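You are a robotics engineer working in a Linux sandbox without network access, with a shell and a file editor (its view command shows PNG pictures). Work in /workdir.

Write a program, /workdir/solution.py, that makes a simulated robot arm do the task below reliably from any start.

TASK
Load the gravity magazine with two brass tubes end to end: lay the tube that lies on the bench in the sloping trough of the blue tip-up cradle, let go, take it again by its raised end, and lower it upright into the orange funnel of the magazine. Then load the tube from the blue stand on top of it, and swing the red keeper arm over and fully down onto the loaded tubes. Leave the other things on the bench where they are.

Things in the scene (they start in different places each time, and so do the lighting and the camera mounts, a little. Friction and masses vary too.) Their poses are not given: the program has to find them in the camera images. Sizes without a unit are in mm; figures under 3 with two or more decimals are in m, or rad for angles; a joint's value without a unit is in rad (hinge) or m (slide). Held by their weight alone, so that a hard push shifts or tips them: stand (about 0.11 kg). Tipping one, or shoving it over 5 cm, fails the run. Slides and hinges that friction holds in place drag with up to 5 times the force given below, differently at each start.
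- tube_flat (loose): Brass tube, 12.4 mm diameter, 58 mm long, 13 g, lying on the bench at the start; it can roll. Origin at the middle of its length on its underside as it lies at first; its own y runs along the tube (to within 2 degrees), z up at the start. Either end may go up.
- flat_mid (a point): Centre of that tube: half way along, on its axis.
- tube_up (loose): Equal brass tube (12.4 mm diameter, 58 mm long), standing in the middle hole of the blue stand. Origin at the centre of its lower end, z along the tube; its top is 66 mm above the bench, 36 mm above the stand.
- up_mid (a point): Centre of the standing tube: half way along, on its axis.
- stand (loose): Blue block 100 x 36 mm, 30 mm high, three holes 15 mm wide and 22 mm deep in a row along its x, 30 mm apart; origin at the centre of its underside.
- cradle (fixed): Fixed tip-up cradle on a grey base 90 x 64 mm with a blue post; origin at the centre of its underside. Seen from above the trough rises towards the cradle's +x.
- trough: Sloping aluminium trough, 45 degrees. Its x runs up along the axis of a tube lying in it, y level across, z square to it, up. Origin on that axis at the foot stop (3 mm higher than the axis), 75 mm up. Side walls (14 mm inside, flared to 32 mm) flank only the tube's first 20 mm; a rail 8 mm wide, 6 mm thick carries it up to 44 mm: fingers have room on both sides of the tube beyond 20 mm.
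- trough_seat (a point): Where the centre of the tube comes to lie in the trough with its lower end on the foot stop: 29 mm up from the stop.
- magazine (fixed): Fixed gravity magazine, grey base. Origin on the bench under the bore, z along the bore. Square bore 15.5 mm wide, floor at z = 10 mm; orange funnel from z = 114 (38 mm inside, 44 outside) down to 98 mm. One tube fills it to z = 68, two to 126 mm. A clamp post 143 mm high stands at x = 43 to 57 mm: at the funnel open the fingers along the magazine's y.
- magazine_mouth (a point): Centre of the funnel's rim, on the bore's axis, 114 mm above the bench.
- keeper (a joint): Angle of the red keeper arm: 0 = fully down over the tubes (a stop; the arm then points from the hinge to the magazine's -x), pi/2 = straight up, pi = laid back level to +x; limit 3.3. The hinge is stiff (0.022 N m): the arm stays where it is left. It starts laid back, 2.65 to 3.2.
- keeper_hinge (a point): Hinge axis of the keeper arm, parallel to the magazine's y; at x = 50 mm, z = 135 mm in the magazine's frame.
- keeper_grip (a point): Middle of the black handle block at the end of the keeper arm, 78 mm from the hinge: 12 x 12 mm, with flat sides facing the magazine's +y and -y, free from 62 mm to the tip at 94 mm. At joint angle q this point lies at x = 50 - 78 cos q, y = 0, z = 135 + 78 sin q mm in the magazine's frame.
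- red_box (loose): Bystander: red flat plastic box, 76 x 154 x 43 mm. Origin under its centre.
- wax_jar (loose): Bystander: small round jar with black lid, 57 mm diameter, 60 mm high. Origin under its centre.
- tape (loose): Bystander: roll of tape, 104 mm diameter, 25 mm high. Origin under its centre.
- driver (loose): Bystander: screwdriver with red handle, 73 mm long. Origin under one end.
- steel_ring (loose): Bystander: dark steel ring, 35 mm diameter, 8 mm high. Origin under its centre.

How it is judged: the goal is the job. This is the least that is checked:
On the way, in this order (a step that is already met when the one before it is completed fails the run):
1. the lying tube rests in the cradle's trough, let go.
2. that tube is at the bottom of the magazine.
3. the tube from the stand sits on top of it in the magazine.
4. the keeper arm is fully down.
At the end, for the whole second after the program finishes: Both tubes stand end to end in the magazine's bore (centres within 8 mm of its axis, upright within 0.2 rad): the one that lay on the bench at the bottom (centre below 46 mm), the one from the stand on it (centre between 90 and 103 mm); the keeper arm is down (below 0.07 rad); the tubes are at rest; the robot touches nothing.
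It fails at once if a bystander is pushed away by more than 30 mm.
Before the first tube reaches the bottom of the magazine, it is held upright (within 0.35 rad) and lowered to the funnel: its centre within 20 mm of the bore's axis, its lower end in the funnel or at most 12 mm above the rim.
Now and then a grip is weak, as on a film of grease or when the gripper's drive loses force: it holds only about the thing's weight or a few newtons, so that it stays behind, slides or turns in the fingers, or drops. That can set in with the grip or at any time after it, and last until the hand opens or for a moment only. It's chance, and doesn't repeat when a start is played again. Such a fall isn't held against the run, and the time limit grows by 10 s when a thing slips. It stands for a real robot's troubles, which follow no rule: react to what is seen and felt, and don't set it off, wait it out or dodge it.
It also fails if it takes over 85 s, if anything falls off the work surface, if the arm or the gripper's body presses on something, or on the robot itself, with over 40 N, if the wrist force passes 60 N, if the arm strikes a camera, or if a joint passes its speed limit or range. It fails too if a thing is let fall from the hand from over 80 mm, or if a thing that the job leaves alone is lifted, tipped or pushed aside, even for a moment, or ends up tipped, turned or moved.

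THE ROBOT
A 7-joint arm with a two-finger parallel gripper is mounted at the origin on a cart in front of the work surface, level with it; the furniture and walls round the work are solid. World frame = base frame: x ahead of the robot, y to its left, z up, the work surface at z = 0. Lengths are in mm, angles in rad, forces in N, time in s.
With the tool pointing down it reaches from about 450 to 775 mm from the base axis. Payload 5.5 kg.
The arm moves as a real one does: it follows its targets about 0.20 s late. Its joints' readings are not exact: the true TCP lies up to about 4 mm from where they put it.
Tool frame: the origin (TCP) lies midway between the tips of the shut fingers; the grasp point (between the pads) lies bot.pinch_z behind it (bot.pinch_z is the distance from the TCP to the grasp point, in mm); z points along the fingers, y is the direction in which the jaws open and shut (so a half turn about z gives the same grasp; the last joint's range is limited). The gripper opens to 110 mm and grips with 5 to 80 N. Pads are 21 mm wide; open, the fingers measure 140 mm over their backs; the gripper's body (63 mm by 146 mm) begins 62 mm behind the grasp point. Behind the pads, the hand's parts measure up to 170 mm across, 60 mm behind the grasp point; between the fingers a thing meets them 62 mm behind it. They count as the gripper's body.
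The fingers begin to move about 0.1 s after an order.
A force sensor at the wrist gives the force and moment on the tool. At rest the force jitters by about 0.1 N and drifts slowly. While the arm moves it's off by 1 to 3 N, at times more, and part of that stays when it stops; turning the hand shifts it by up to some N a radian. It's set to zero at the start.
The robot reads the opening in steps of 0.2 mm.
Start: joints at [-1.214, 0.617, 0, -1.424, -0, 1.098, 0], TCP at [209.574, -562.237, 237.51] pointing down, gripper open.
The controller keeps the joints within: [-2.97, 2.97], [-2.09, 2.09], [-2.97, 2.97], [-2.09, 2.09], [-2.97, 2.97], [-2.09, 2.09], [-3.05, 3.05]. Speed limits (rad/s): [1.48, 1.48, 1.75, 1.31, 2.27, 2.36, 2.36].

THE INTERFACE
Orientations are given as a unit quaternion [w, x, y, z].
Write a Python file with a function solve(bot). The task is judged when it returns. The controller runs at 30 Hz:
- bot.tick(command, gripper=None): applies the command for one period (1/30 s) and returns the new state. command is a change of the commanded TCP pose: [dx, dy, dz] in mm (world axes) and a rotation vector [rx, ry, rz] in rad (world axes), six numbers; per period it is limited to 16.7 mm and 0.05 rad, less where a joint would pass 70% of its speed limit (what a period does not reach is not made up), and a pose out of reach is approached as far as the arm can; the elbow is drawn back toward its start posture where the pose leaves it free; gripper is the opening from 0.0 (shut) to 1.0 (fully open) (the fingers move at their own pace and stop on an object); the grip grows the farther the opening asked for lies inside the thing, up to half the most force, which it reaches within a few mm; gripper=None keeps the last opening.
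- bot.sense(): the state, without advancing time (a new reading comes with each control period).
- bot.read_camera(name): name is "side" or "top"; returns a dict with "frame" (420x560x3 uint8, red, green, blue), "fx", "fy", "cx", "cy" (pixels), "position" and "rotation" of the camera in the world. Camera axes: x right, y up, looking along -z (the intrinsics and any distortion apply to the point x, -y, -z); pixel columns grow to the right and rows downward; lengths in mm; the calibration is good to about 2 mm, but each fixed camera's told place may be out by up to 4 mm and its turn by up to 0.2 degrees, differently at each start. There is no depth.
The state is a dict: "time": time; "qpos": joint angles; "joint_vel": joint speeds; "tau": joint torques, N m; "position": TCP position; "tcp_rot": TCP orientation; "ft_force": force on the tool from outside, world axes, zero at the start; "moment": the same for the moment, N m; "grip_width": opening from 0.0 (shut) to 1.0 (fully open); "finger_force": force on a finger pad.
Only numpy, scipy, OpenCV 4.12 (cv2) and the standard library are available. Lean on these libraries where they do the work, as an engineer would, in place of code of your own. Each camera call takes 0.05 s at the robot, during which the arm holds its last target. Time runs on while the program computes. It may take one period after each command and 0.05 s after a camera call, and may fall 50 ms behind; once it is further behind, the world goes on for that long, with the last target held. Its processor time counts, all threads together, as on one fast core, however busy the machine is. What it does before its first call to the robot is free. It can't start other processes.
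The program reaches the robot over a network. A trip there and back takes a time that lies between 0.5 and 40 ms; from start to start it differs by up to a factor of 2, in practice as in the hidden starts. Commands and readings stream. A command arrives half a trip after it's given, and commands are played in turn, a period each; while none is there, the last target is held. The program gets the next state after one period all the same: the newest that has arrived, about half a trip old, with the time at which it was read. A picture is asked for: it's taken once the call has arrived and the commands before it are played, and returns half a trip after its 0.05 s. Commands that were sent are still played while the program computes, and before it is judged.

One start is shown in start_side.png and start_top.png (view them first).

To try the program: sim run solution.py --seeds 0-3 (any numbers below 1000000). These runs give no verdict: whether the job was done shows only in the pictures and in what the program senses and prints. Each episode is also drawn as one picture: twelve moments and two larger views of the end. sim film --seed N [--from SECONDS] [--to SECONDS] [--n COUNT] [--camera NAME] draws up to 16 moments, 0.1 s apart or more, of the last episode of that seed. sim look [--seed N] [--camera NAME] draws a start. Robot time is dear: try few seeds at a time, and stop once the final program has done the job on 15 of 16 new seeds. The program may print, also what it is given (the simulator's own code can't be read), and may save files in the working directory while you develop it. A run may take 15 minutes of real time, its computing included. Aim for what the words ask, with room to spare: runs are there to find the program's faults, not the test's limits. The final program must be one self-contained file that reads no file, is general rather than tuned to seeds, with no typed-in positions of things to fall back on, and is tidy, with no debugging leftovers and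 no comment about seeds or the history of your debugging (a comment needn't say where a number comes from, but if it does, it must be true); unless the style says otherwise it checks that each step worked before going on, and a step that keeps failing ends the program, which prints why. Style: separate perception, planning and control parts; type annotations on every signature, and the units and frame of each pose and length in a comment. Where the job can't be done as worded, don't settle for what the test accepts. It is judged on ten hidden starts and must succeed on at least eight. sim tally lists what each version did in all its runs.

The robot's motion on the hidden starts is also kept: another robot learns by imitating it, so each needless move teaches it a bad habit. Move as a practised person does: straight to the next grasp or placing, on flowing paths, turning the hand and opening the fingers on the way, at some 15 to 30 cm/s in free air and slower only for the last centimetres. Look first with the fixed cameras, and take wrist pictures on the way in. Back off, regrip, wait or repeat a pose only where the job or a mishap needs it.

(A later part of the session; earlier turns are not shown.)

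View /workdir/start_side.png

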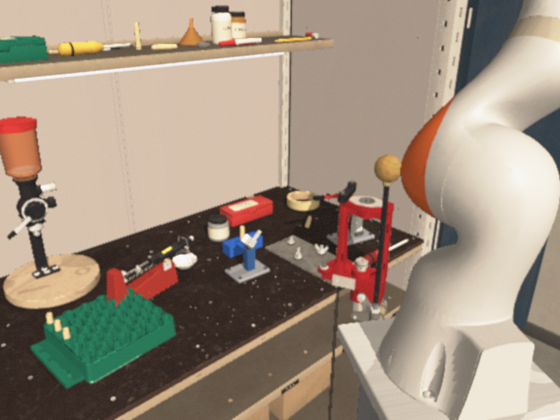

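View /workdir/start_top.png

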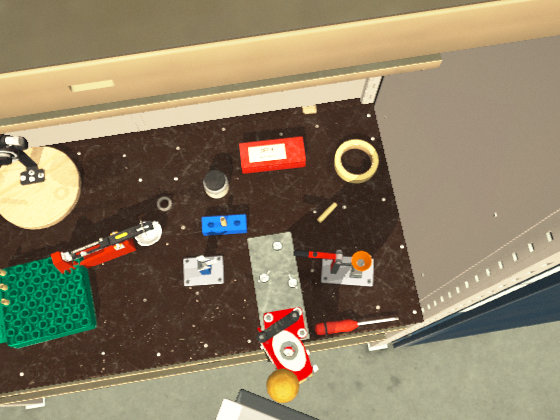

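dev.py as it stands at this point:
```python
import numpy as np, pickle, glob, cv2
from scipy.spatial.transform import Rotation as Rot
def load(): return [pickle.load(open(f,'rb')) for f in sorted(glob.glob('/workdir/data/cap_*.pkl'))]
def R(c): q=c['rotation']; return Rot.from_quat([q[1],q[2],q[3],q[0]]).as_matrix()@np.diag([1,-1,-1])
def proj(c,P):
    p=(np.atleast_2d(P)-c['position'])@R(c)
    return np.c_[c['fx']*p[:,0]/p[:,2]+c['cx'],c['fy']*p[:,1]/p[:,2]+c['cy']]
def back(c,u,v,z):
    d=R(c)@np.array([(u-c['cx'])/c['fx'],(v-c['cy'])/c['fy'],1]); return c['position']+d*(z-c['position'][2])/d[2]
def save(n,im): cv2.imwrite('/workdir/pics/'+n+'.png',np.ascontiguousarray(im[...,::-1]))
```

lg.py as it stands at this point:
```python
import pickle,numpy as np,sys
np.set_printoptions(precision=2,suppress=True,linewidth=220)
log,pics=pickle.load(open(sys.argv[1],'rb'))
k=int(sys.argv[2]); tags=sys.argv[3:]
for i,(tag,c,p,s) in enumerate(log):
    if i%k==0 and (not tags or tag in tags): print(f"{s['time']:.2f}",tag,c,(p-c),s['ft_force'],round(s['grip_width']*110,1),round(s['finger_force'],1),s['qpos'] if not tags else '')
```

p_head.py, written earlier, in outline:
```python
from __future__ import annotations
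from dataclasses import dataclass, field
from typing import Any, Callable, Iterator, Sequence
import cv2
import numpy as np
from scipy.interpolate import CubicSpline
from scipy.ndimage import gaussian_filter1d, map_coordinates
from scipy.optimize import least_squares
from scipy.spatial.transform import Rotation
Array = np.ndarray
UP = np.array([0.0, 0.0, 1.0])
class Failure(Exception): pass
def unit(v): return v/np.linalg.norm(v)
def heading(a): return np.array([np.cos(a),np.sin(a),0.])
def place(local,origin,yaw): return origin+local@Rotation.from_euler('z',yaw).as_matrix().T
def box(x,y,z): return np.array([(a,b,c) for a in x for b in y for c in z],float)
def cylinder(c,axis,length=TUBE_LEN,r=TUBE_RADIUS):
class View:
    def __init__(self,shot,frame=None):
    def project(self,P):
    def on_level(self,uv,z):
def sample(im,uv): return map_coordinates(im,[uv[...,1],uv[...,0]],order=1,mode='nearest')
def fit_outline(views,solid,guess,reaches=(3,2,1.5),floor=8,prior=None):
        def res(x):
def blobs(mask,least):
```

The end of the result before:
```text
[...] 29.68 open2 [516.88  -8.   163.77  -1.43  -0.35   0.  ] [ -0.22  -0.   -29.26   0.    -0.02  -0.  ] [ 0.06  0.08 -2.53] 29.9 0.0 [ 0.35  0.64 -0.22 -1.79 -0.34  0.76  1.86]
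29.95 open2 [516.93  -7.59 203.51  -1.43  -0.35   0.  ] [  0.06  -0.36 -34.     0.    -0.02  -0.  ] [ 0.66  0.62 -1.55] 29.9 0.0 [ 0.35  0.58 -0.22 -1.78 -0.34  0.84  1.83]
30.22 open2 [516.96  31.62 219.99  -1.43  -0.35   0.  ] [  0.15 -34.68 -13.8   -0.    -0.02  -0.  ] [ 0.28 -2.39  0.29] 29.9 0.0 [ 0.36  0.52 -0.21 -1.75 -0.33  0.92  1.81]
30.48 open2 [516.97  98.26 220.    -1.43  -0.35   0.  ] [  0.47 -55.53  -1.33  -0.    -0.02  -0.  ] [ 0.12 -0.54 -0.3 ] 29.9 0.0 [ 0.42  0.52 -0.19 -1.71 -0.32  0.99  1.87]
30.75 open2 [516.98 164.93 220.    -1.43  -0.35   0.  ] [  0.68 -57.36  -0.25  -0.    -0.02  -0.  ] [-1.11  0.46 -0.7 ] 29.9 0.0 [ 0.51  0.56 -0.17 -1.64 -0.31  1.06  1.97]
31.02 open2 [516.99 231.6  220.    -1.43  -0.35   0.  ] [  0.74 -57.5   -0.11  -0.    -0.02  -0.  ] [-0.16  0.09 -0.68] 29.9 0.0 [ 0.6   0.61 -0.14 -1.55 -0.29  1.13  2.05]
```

```bash
cd /workdir; cat > pv.py <<'E'
from dev import *
import sys
log,pics=pickle.load(open(sys.argv[1],'rb'))
T=[]
for n,(p,t,s) in pics.items():
    if n=='start':continue
    row=[]
    for c in (t,s):
        u,v=proj(c,p[:3])[0].astype(int);w=40
        im=cv2.resize(cv2.getRectSubPix(c['frame'],(2*w,2*w),(float(u)-.5,float(v)-.5)),None,fx=4,fy=4,interpolation=cv2.INTER_CUBIC)
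        cv2.putText(im,n,(3,15),0,.6,(0,255,0),2);cv2.circle(im,(w*4+2,w*4+2),2,(255,0,255),-1);row.append(im)
    T.append(np.hstack(row))
while len(T)%3:T.append(T[0]*0)
save('c',np.vstack([np.hstack(T[i:i+3]) for i in range(0,len(T),3)]))
E
python3 pv.py data/ex1.pkl;  python3 lg.py data/ex1.pkl 1 touch | sed -n 46,66p;python3 lg.py data/ex1.pkl 1 place | tail -22; python3 lg.py data/ex1.pkl 1 close2 | head -14
```

```text
6.67 touch [619.71  76.63  -1.    -1.74   0.     0.  ] [-0.    0.    2.29  0.    0.   -0.  ] [ 1.21 -0.28 -0.  ] 36.0 0.0 
6.70 touch [619.71  76.63  -1.33  -1.74   0.     0.  ] [-0.01  0.01  2.3   0.    0.   -0.  ] [ 1.35 -0.14  0.1 ] 36.0 0.0 
6.73 touch [619.71  76.63  -1.67  -1.74   0.     0.  ] [-0.01 -0.    2.29 -0.    0.   -0.  ] [ 1.01 -0.29 -0.04] 36.0 0.0 
6.77 touch [619.71  76.63  -2.    -1.74   0.     0.  ] [-0.01  0.01  2.29  0.    0.   -0.  ] [ 0.84 -0.34 -0.26] 36.0 0.0 
6.80 touch [619.71  76.63  -2.33  -1.74   0.     0.  ] [-0.01  0.01  2.29  0.    0.   -0.  ] [ 0.64 -0.29 -0.15] 36.0 0.0 
6.83 touch [619.71  76.63  -2.67  -1.74   0.     0.  ] [-0.01 -0.    2.29 -0.    0.   -0.  ] [ 0.85 -0.3  -0.11] 36.0 0.0 
6.87 touch [619.71  76.63  -3.    -1.74   0.     0.  ] [ 0.    0.02  2.37  0.    0.   -0.  ] [-6.47 -0.94 18.95] 36.0 9.1 
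6.90 touch [619.71  76.63  -0.63  -1.74   0.     0.  ] [ 0.03  0.02 -0.06 -0.   -0.   -0.  ] [-10.25  -1.45  31.04] 36.0 15.7 
6.93 touch [619.71  76.63  -0.63  -1.74   0.     0.  ] [ 0.06 -0.   -0.12 -0.   -0.   -0.  ] [-14.48  -1.81  41.01] 35.8 20.5 
6.97 touch [619.71  76.63  -0.63  -1.74   0.     0.  ] [ 0.08  0.   -0.17 -0.   -0.   -0.  ] [-18.04  -2.36  49.9 ] 35.8 25.1 
7.00 touch [619.71  76.63  -0.63  -1.74   0.     0.  ] [ 0.1   0.01 -0.11 -0.   -0.   -0.  ] [-15.69  -1.98  41.74] 35.8 20.9 
7.03 touch [619.71  76.63  -0.63  -1.74   0.     0.  ] [ 0.07 -0.01 -0.05 -0.   -0.   -0.  ] [-12.52  -1.95  32.18] 35.8 16.2 
7.07 touch [619.71  76.63  -0.63  -1.74   0.     0.  ] [ 0.06  0.   -0.01 -0.   -0.   -0.  ] [-10.09  -1.5   25.12] 35.8 12.6 
7.10 touch [619.71  76.63  -0.63  -1.74   0.     0.  ] [ 0.04 -0.01  0.02 -0.   -0.   -0.  ] [-7.83 -1.1  19.5 ] 35.8 9.8 
7.13 touch [619.71  76.63  -0.63  -1.74   0.     0.  ] [ 0.03 -0.01  0.05 -0.   -0.   -0.  ] [-6.24 -0.96 15.45] 35.8 7.8 
7.17 touch [619.71  76.63  -0.63  -1.74   0.     0.  ] [ 0.02 -0.01  0.07 -0.   -0.   -0.  ] [-4.89 -0.75 12.62] 36.0 6.3 
7.20 touch [619.71  76.63  -0.63  -1.74   0.     0.  ] [ 0.   -0.    0.08 -0.   -0.   -0.  ] [-3.97 -0.62 10.28] 36.0 5.3 
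7.23 touch [619.71  76.63  -0.63  -1.74   0.     0.  ] [ 0.01 -0.    0.1  -0.   -0.   -0.  ] [-3.26 -0.53  8.81] 36.0 4.5 
7.27 touch [619.71  76.63  -0.63  -1.74   0.     0.  ] [-0.01 -0.    0.09  0.   -0.   -0.  ] [-2.91 -0.5   7.7 ] 36.0 4.0 
7.30 touch [619.71  76.63  -0.63  -1.74   0.     0.  ] [-0.01 -0.    0.1  -0.   -0.   -0.  ] [-2.43 -0.51  6.93] 36.0 3.6 
7.33 touch [619.71  76.63  -0.63  -1.74   0.     0.  ] [-0.01  0.    0.1  -0.   -0.   -0.  ] [-2.23 -0.45  6.32] 36.0 3.3 
13.03 place [433.31 266.94 106.69  -1.03  -0.79   0.  ] [-0.85  1.4   1.61  0.    0.   -0.  ] [ 0.08 -0.88 -1.47] 11.4 40.0 
13.06 place [433.43 266.74 106.45  -1.03  -0.79   0.  ] [-0.85  1.39  1.61  0.    0.   -0.  ] [ 0.13 -0.51 -1.39] 11.4 40.0 
13.09 place [433.56 266.54 106.22  -1.03  -0.79   0.  ] [-0.85  1.4   1.61  0.    0.   -0.  ] [ 0.15 -0.34 -1.44] 11.4 40.0 
13.12 place [433.68 266.34 105.98  -1.03  -0.79   0.  ] [-0.85  1.4   1.62  0.    0.   -0.  ] [-0.12 -0.46 -1.16] 11.4 40.0 
13.16 place [433.8  266.13 105.75  -1.03  -0.79   0.  ] [-0.86  1.4   1.61  0.    0.   -0.  ] [ 0.07 -0.43 -1.31] 11.4 40.0 
13.19 place [433.92 265.93 105.51  -1.03  -0.79   0.  ] [-0.85  1.4   1.61  0.    0.   -0.  ] [-0.05 -0.33 -1.32] 11.4 40.0 
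13.22 place [434.04 265.73 105.27  -1.03  -0.79   0.  ] [-0.85  1.4   1.61  0.    0.   -0.  ] [-0.19 -0.68 -1.47] 11.4 40.0 
13.26 place [434.16 265.53 105.04  -1.03  -0.79   0.  ] [-0.85  1.4   1.61  0.    0.   -0.  ] [-0.27 -0.49 -1.62] 11.4 40.0 
13.29 place [434.28 265.32 104.8   -1.03  -0.79   0.  ] [-0.85  1.4   1.62  0.    0.   -0.  ] [-0.2  -0.76 -1.77] 11.4 40.0 
13.32 place [434.41 265.12 104.57  -1.03  -0.79   0.  ] [-0.85  1.41  1.62  0.    0.   -0.  ] [-0.32 -0.88 -1.55] 11.4 40.0 
13.36 place [434.53 264.92 104.33  -1.03  -0.79   0.  ] [-0.85  1.44  1.64  0.    0.    0.  ] [-3.4   2.93  5.35] 11.4 40.0 
13.39 place [433.68 266.36 105.98  -1.03  -0.79   0.  ] [ 0.11 -0.08 -0.15  0.    0.    0.  ] [-5.93  5.39 10.67] 11.4 40.0 
13.43 place [433.68 266.36 105.98  -1.03  -0.79   0.  ] [ 0.21 -0.13 -0.29  0.    0.    0.  ] [-8.69  7.99 15.75] 11.4 40.0 
13.46 place [433.68 266.36 105.98  -1.03  -0.79   0.  ] [ 0.3  -0.21 -0.39 -0.    0.    0.  ] [-11.24   9.62  20.3 ] 11.4 40.0 
13.49 place [433.68 266.36 105.98  -1.03  -0.79   0.  ] [ 0.31 -0.21 -0.39  0.    0.    0.  ] [-10.59   8.51  18.11] 11.4 40.0 
13.53 place [433.68 266.36 105.98  -1.03  -0.79   0.  ] [ 0.25 -0.15 -0.3  -0.    0.    0.  ] [-8.58  6.79 14.38] 11.4 40.0 
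13.56 place [433.68 266.36 105.98  -1.03  -0.79   0.  ] [ 0.21 -0.07 -0.23  0.    0.    0.  ] [-6.37  5.68 10.15] 11.4 40.0 
13.59 place [433.68 266.36 105.98  -1.03  -0.79   0.  ] [ 0.15  0.02 -0.19  0.    0.    0.  ] [-5.43  4.3   7.2 ] 11.4 40.0 
13.62 place [433.68 266.36 105.98  -1.03  -0.79   0.  ] [ 0.11  0.06 -0.14  0.    0.    0.  ] [-4.34  3.41  5.35] 11.4 40.0 
13.66 place [433.68 266.36 105.98  -1.03  -0.79   0.  ] [ 0.07  0.09 -0.11  0.    0.    0.  ] [-3.87  2.61  3.77] 11.4 40.0 
13.69 place [433.68 266.36 105.98  -1.03  -0.79   0.  ] [ 0.04  0.12 -0.08  0.    0.    0.  ] [-3.02  2.53  2.88] 11.4 40.0 
13.72 place [433.68 266.36 105.98  -1.03  -0.79   0.  ] [ 0.02  0.13 -0.06  0.    0.    0.  ] [-3.11  1.98  1.98] 11.4 40.0 
18.14 close2 [431.06 270.69 106.82  -1.03   0.44   0.  ] [-0.13  0.02 -0.17  0.   -0.02 -0.  ] [-0.47  0.24  1.03] 36.0 0.0 
18.18 close2 [431.06 270.69 106.82  -1.03   0.44   0.  ] [-0.11  0.02 -0.18  0.   -0.02 -0.  ] [-0.34  0.37  0.72] 36.0 0.0 
18.21 close2 [431.06 270.69 106.82  -1.03   0.44   0.  ] [-0.12  0.02 -0.18  0.   -0.02 -0.  ] [-0.56  0.37  0.8 ] 36.0 0.0 
18.24 close2 [431.06 270.69 106.82  -1.03   0.44   0.  ] [-0.12  0.02 -0.18  0.   -0.02 -0.  ] [-0.44  0.26  0.79] 36.0 0.0 
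18.27 close2 [431.06 270.69 106.82  -1.03   0.44   0.  ] [-0.12  0.02 -0.19  0.   -0.02 -0.  ] [-0.5   0.36  0.72] 31.2 0.0 
18.31 close2 [431.06 270.69 106.82  -1.03   0.44   0.  ] [-0.12  0.02 -0.19 -0.   -0.02 -0.  ] [-0.47  0.21  0.96] 21.9 0.0 
18.34 close2 [431.06 270.69 106.82  -1.03   0.44   0.  ] [-0.12  0.02 -0.18  0.   -0.02 -0.  ] [-0.17  0.54  0.6 ] 11.6 23.6 
18.38 close2 [431.06 270.69 106.82  -1.03   0.44   0.  ] [-0.12  0.03 -0.18  0.   -0.02 -0.  ] [-0.53  0.43  0.84] 11.2 40.0 
18.41 close2 [431.06 270.69 106.82  -1.03   0.44   0.  ] [-0.12  0.02 -0.19 -0.   -0.02 -0.  ] [-0.44  0.3   0.84] 11.2 40.0 
18.44 close2 [431.06 270.69 106.82  -1.03   0.44   0.  ] [-0.12  0.02 -0.19  0.   -0.02 -0.  ] [-0.41  0.35  0.78] 11.2 40.0 
18.48 close2 [431.06 270.69 106.82  -1.03   0.44   0.  ] [-0.12  0.03 -0.19  0.   -0.02 -0.  ] [-0.44  0.3   0.77] 11.2 40.0 
18.51 close2 [431.06 270.69 106.82  -1.03   0.44   0.  ] [-0.14  0.03 -0.19  0.   -0.02 -0.  ] [-0.51  0.37  0.86] 11.2 40.0 
18.54 close2 [431.06 270.69 106.82  -1.03   0.44   0.  ] [-0.14  0.03 -0.19  0.   -0.02 -0.  ] [-0.45  0.31  0.82] 11.2 40.0 
18.57 close2 [431.06 270.69 106.82  -1.03   0.44   0.  ] [-0.13  0.03 -0.19  0.   -0.02 -0.  ] [-0.49  0.28  0.92] 11.2 40.0
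```

View /workdir/pics/c.png

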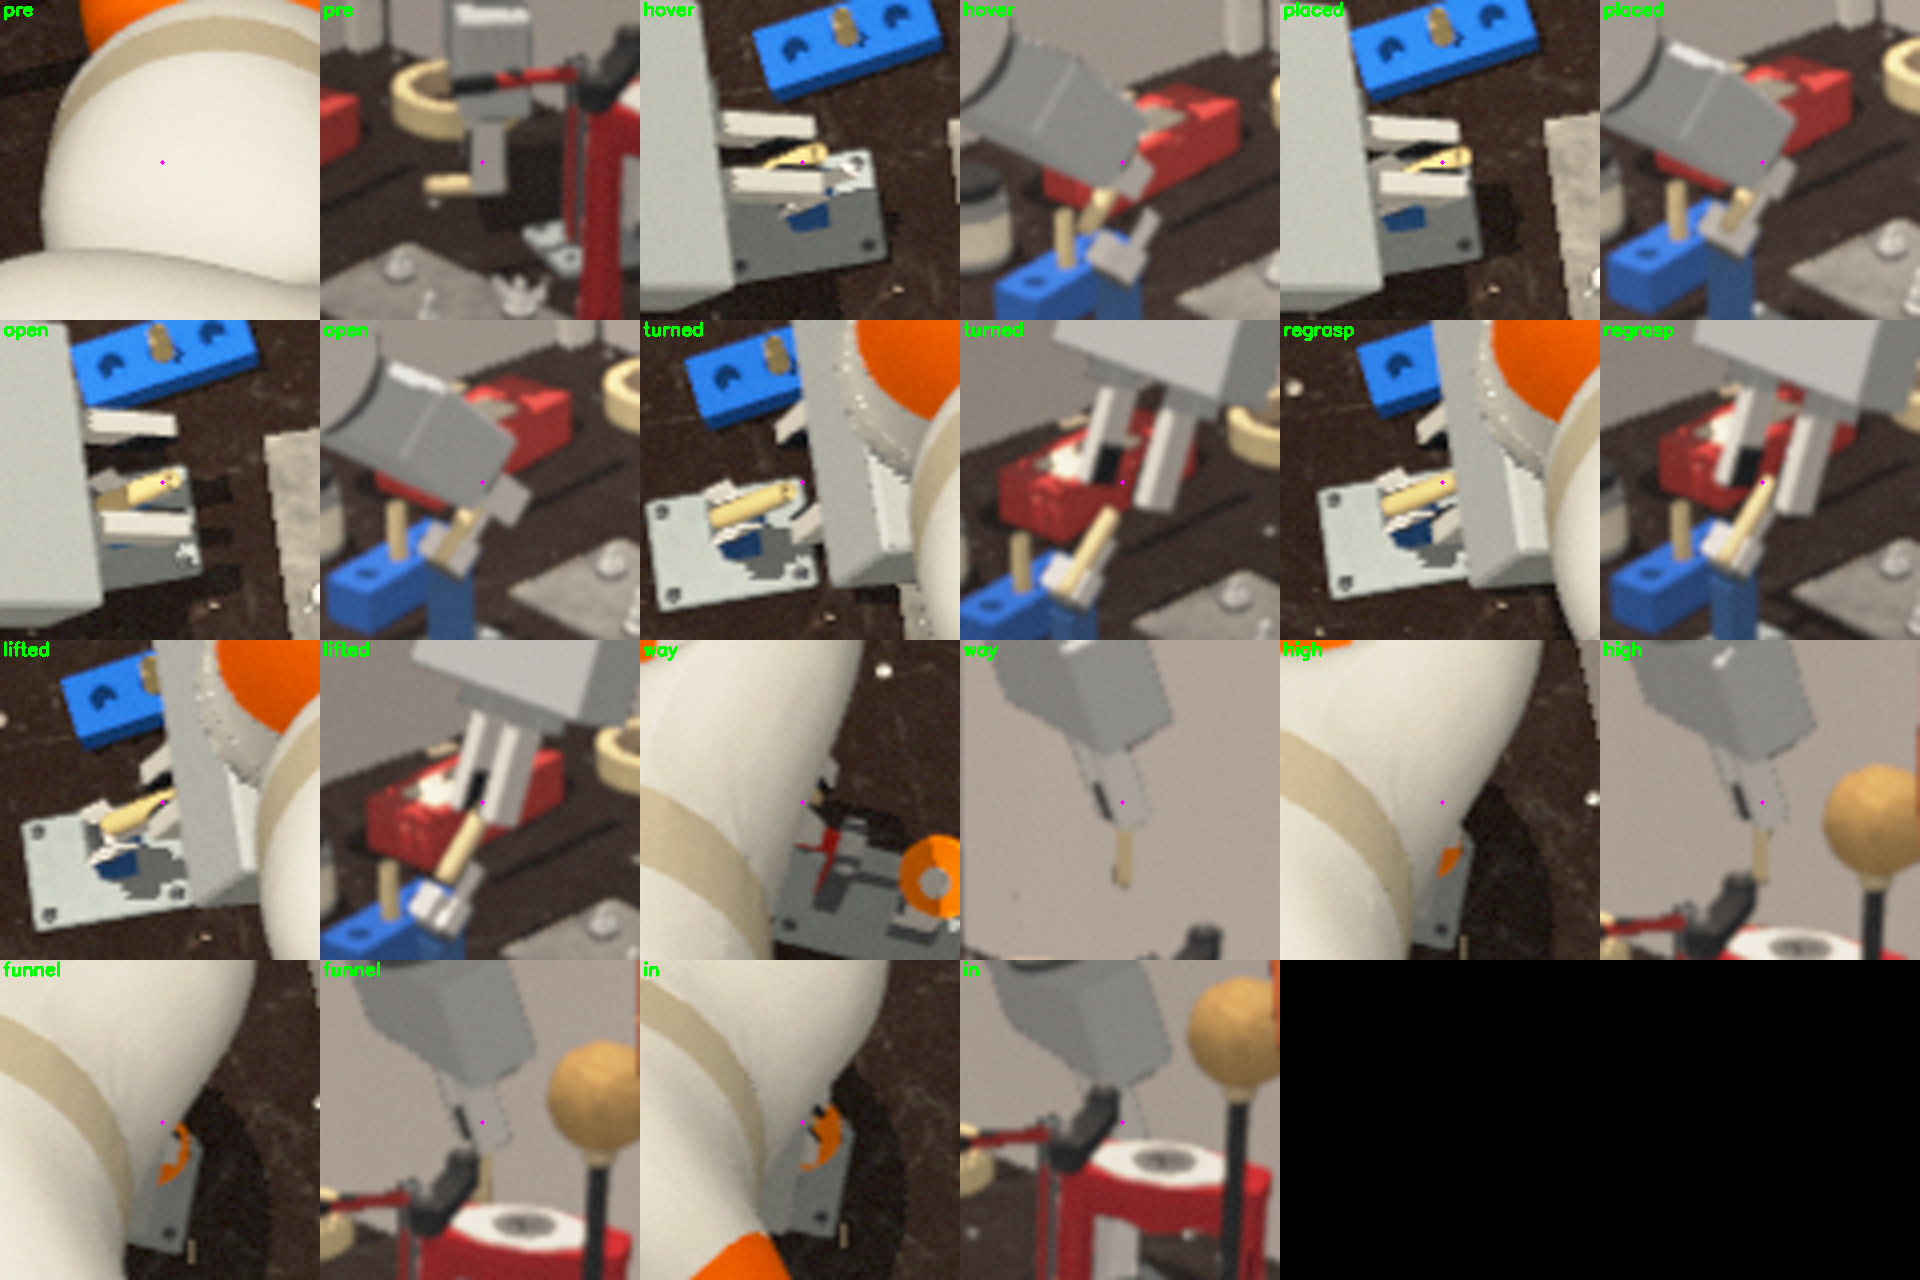

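```bash
cd /workdir; sed -i '/print/d;/for n in (.side.,.top.):$/{x;s/^/x/;/xx/{x;d};x}' cap.py; sed -i 's/range(3)/range(2)/' cap.py; cat cap.py; sim run cap.py --seeds 8-27 | tail -2
cat > v2.py <<'E'
from dev import *
from p_head import *
log,pics=pickle.load(open('data/ex1.pkl','rb'))
T=[]
def rot(p): return Rotation.from_euler('ZYX',p[3:])
for n,g in(('hover',11.4),('open',36),('turned',36),('way',11.2)):
    p,t,s=pics[n];row=[]
    for c in (t,s):
        V=View(c);u,v=V.project(p[:3]+rot(p).apply([0,0,50])).astype(int);w=55;k=8
        im=cv2.resize(c['frame'][v-w:v+w,u-w:u+w],None,fx=k,fy=k,interpolation=cv2.INTER_CUBIC)
        for b in (box((-31.5,31.5),(-73,73),(74.5,147)),box((-10.5,10.5),(g/2,g/2+15),(0,74)),box((-10.5,10.5),(-g/2-15,-g/2),(0,74))):
            uv=((V.project(p[:3]+rot(p).apply(b))-[u-w,v-w]+.5)*k-.5).round().astype(int)
            for i in range(8):
                for j in (1,2,4):
                    if i&j==0: cv2.line(im,tuple(map(int,uv[i])),tuple(map(int,uv[i|j])),(255,0,255),1)
        row.append(im)
    T.append(np.hstack(row))
save('c',np.vstack(T[:2]));save('a',np.vstack(T[2:]))
E
python3 v2.py
```

View /workdir/pics/c.png

View /workdir/pics/a.png

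```text
import numpy as np, pickle, os, glob, time
def solve(bot):
    s=bot.sense()
    d={'state':s,'pinch':bot.pinch_z}
    for n in ('side','top'):
        d[n]=[bot.read_camera(n) for _ in range(2)]
    pickle.dump(d,open(f'/workdir/data/cap_{time.time_ns()}.pkl','wb'))
  peaks (forces smoothed over 0.04 s; joint_speed as a share of its limit): {'wrist_N': 0.03, 'joint_speed': 0.0}
20 run
```

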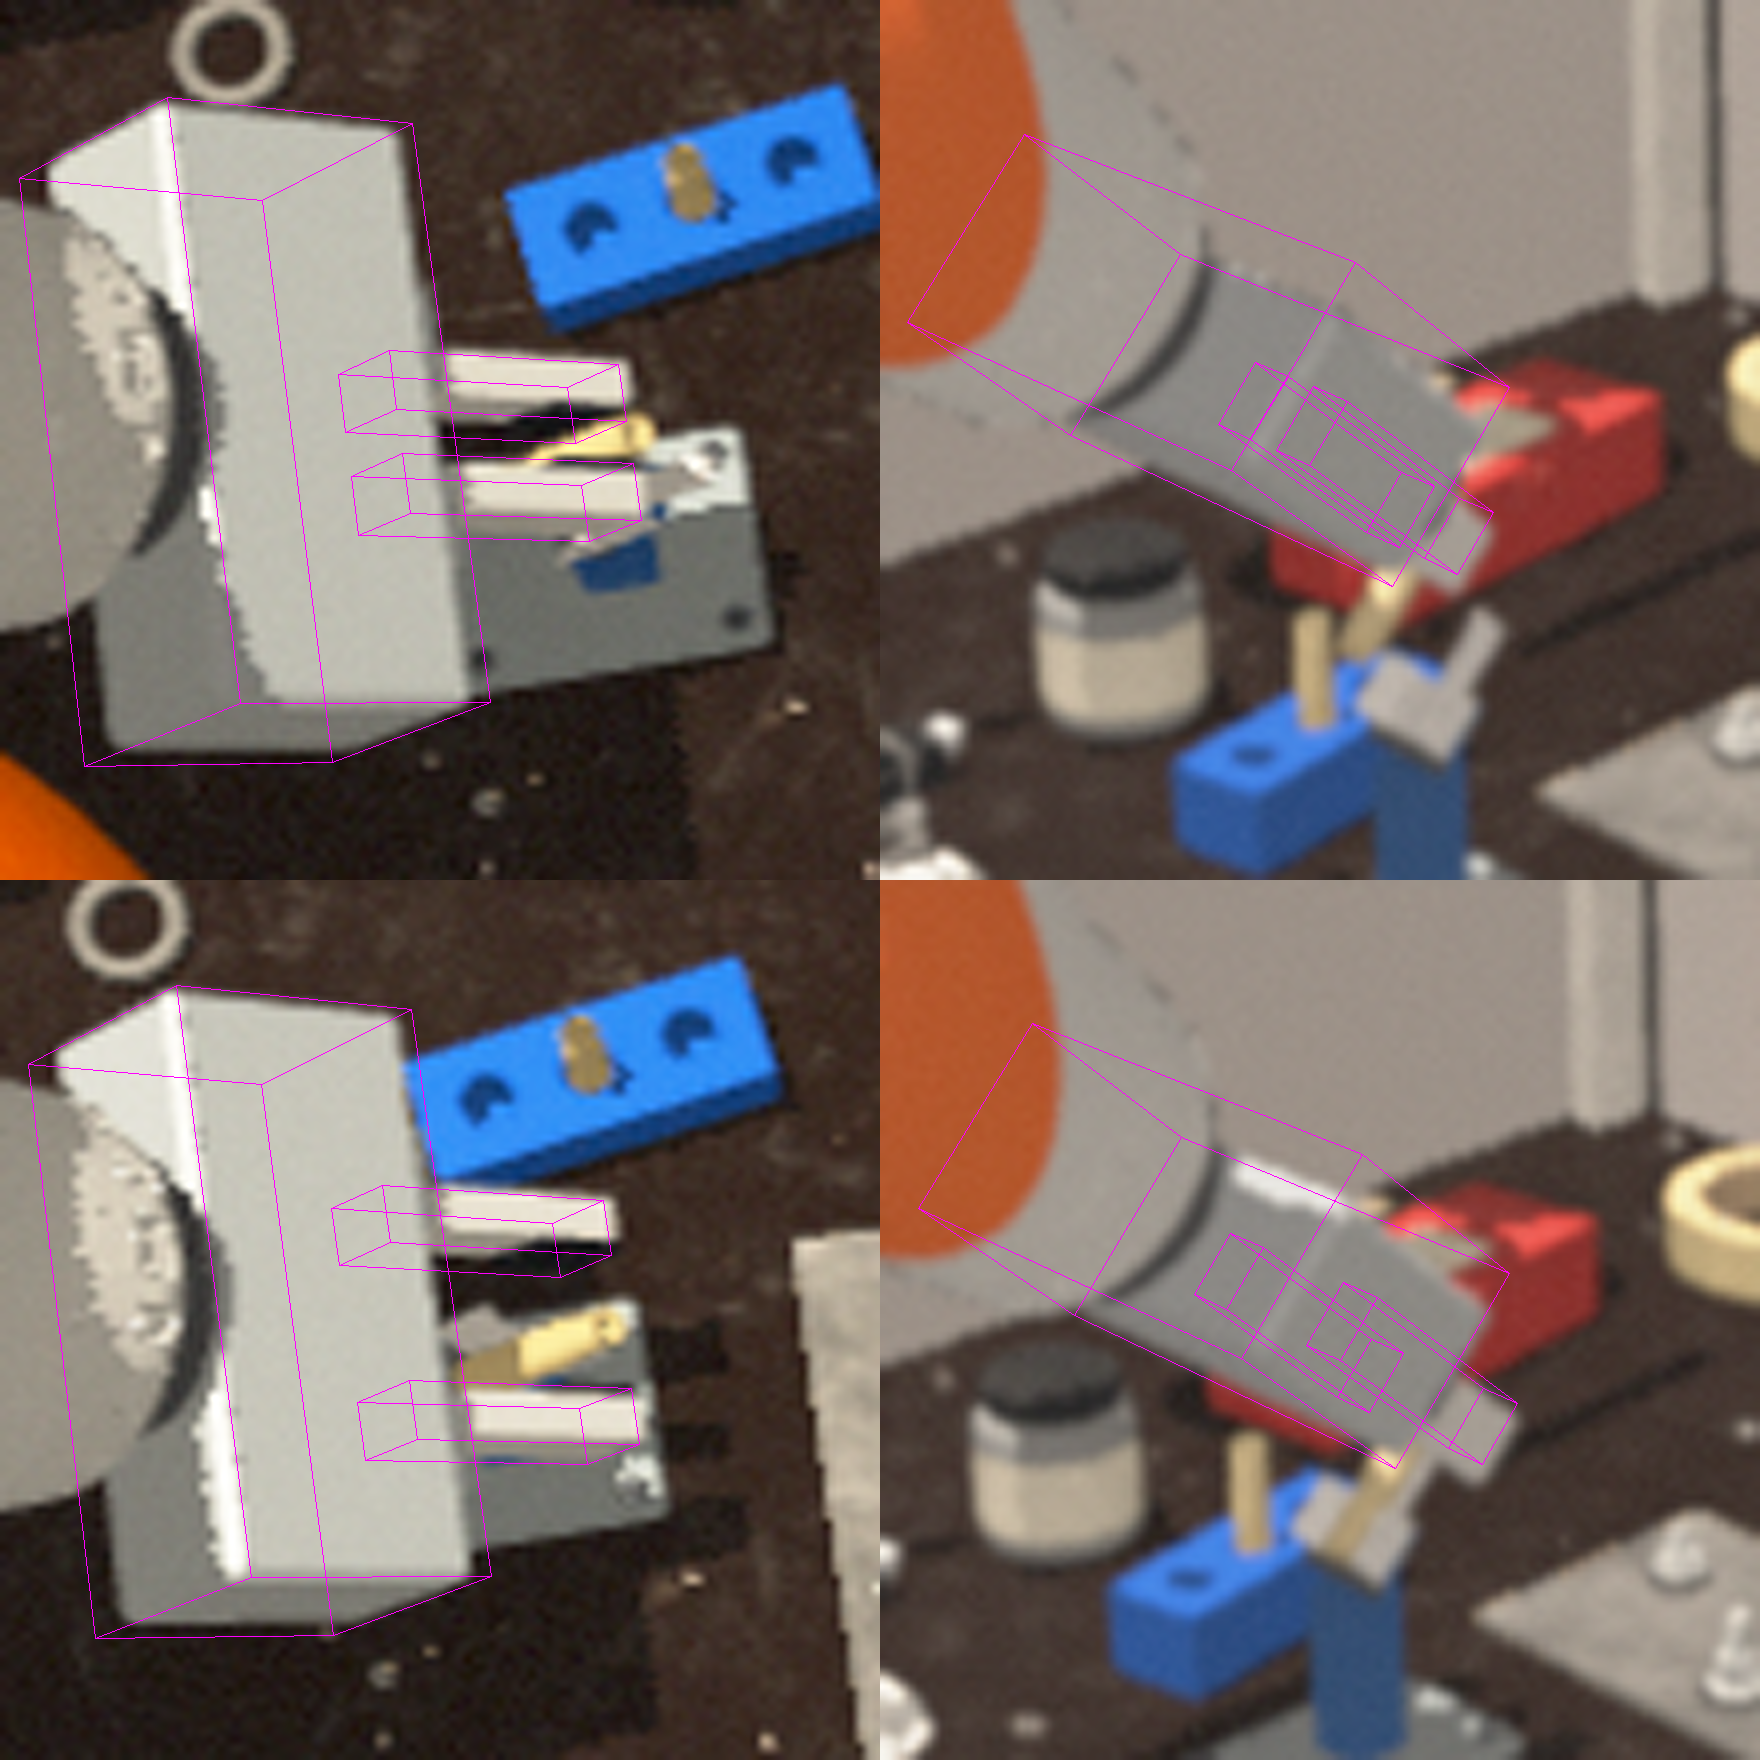

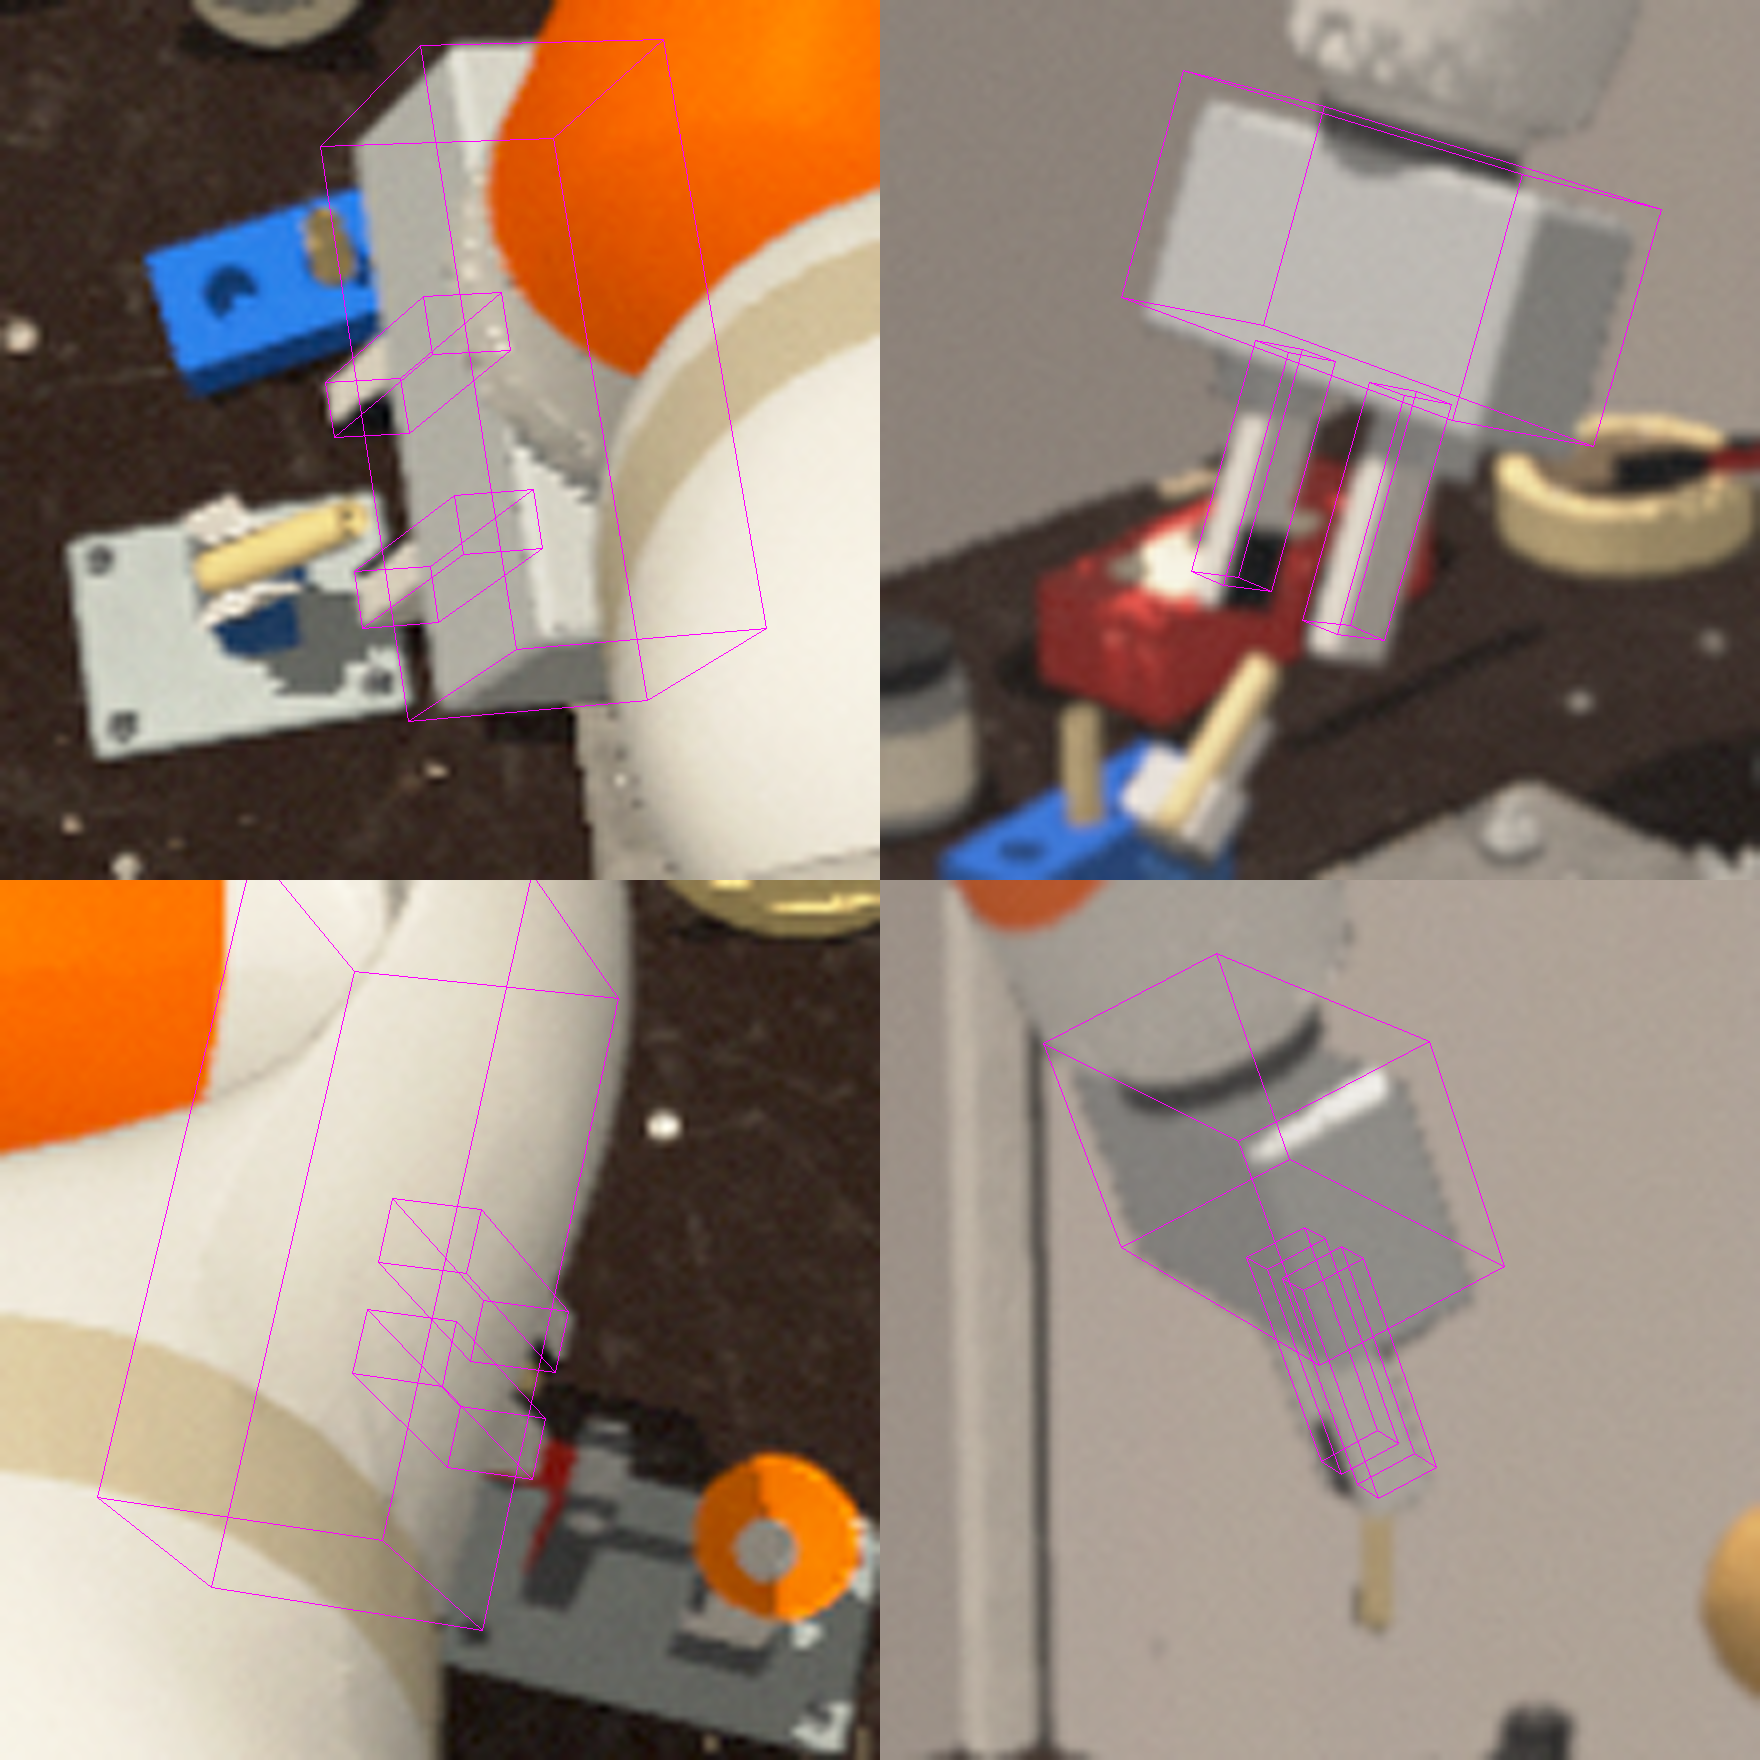

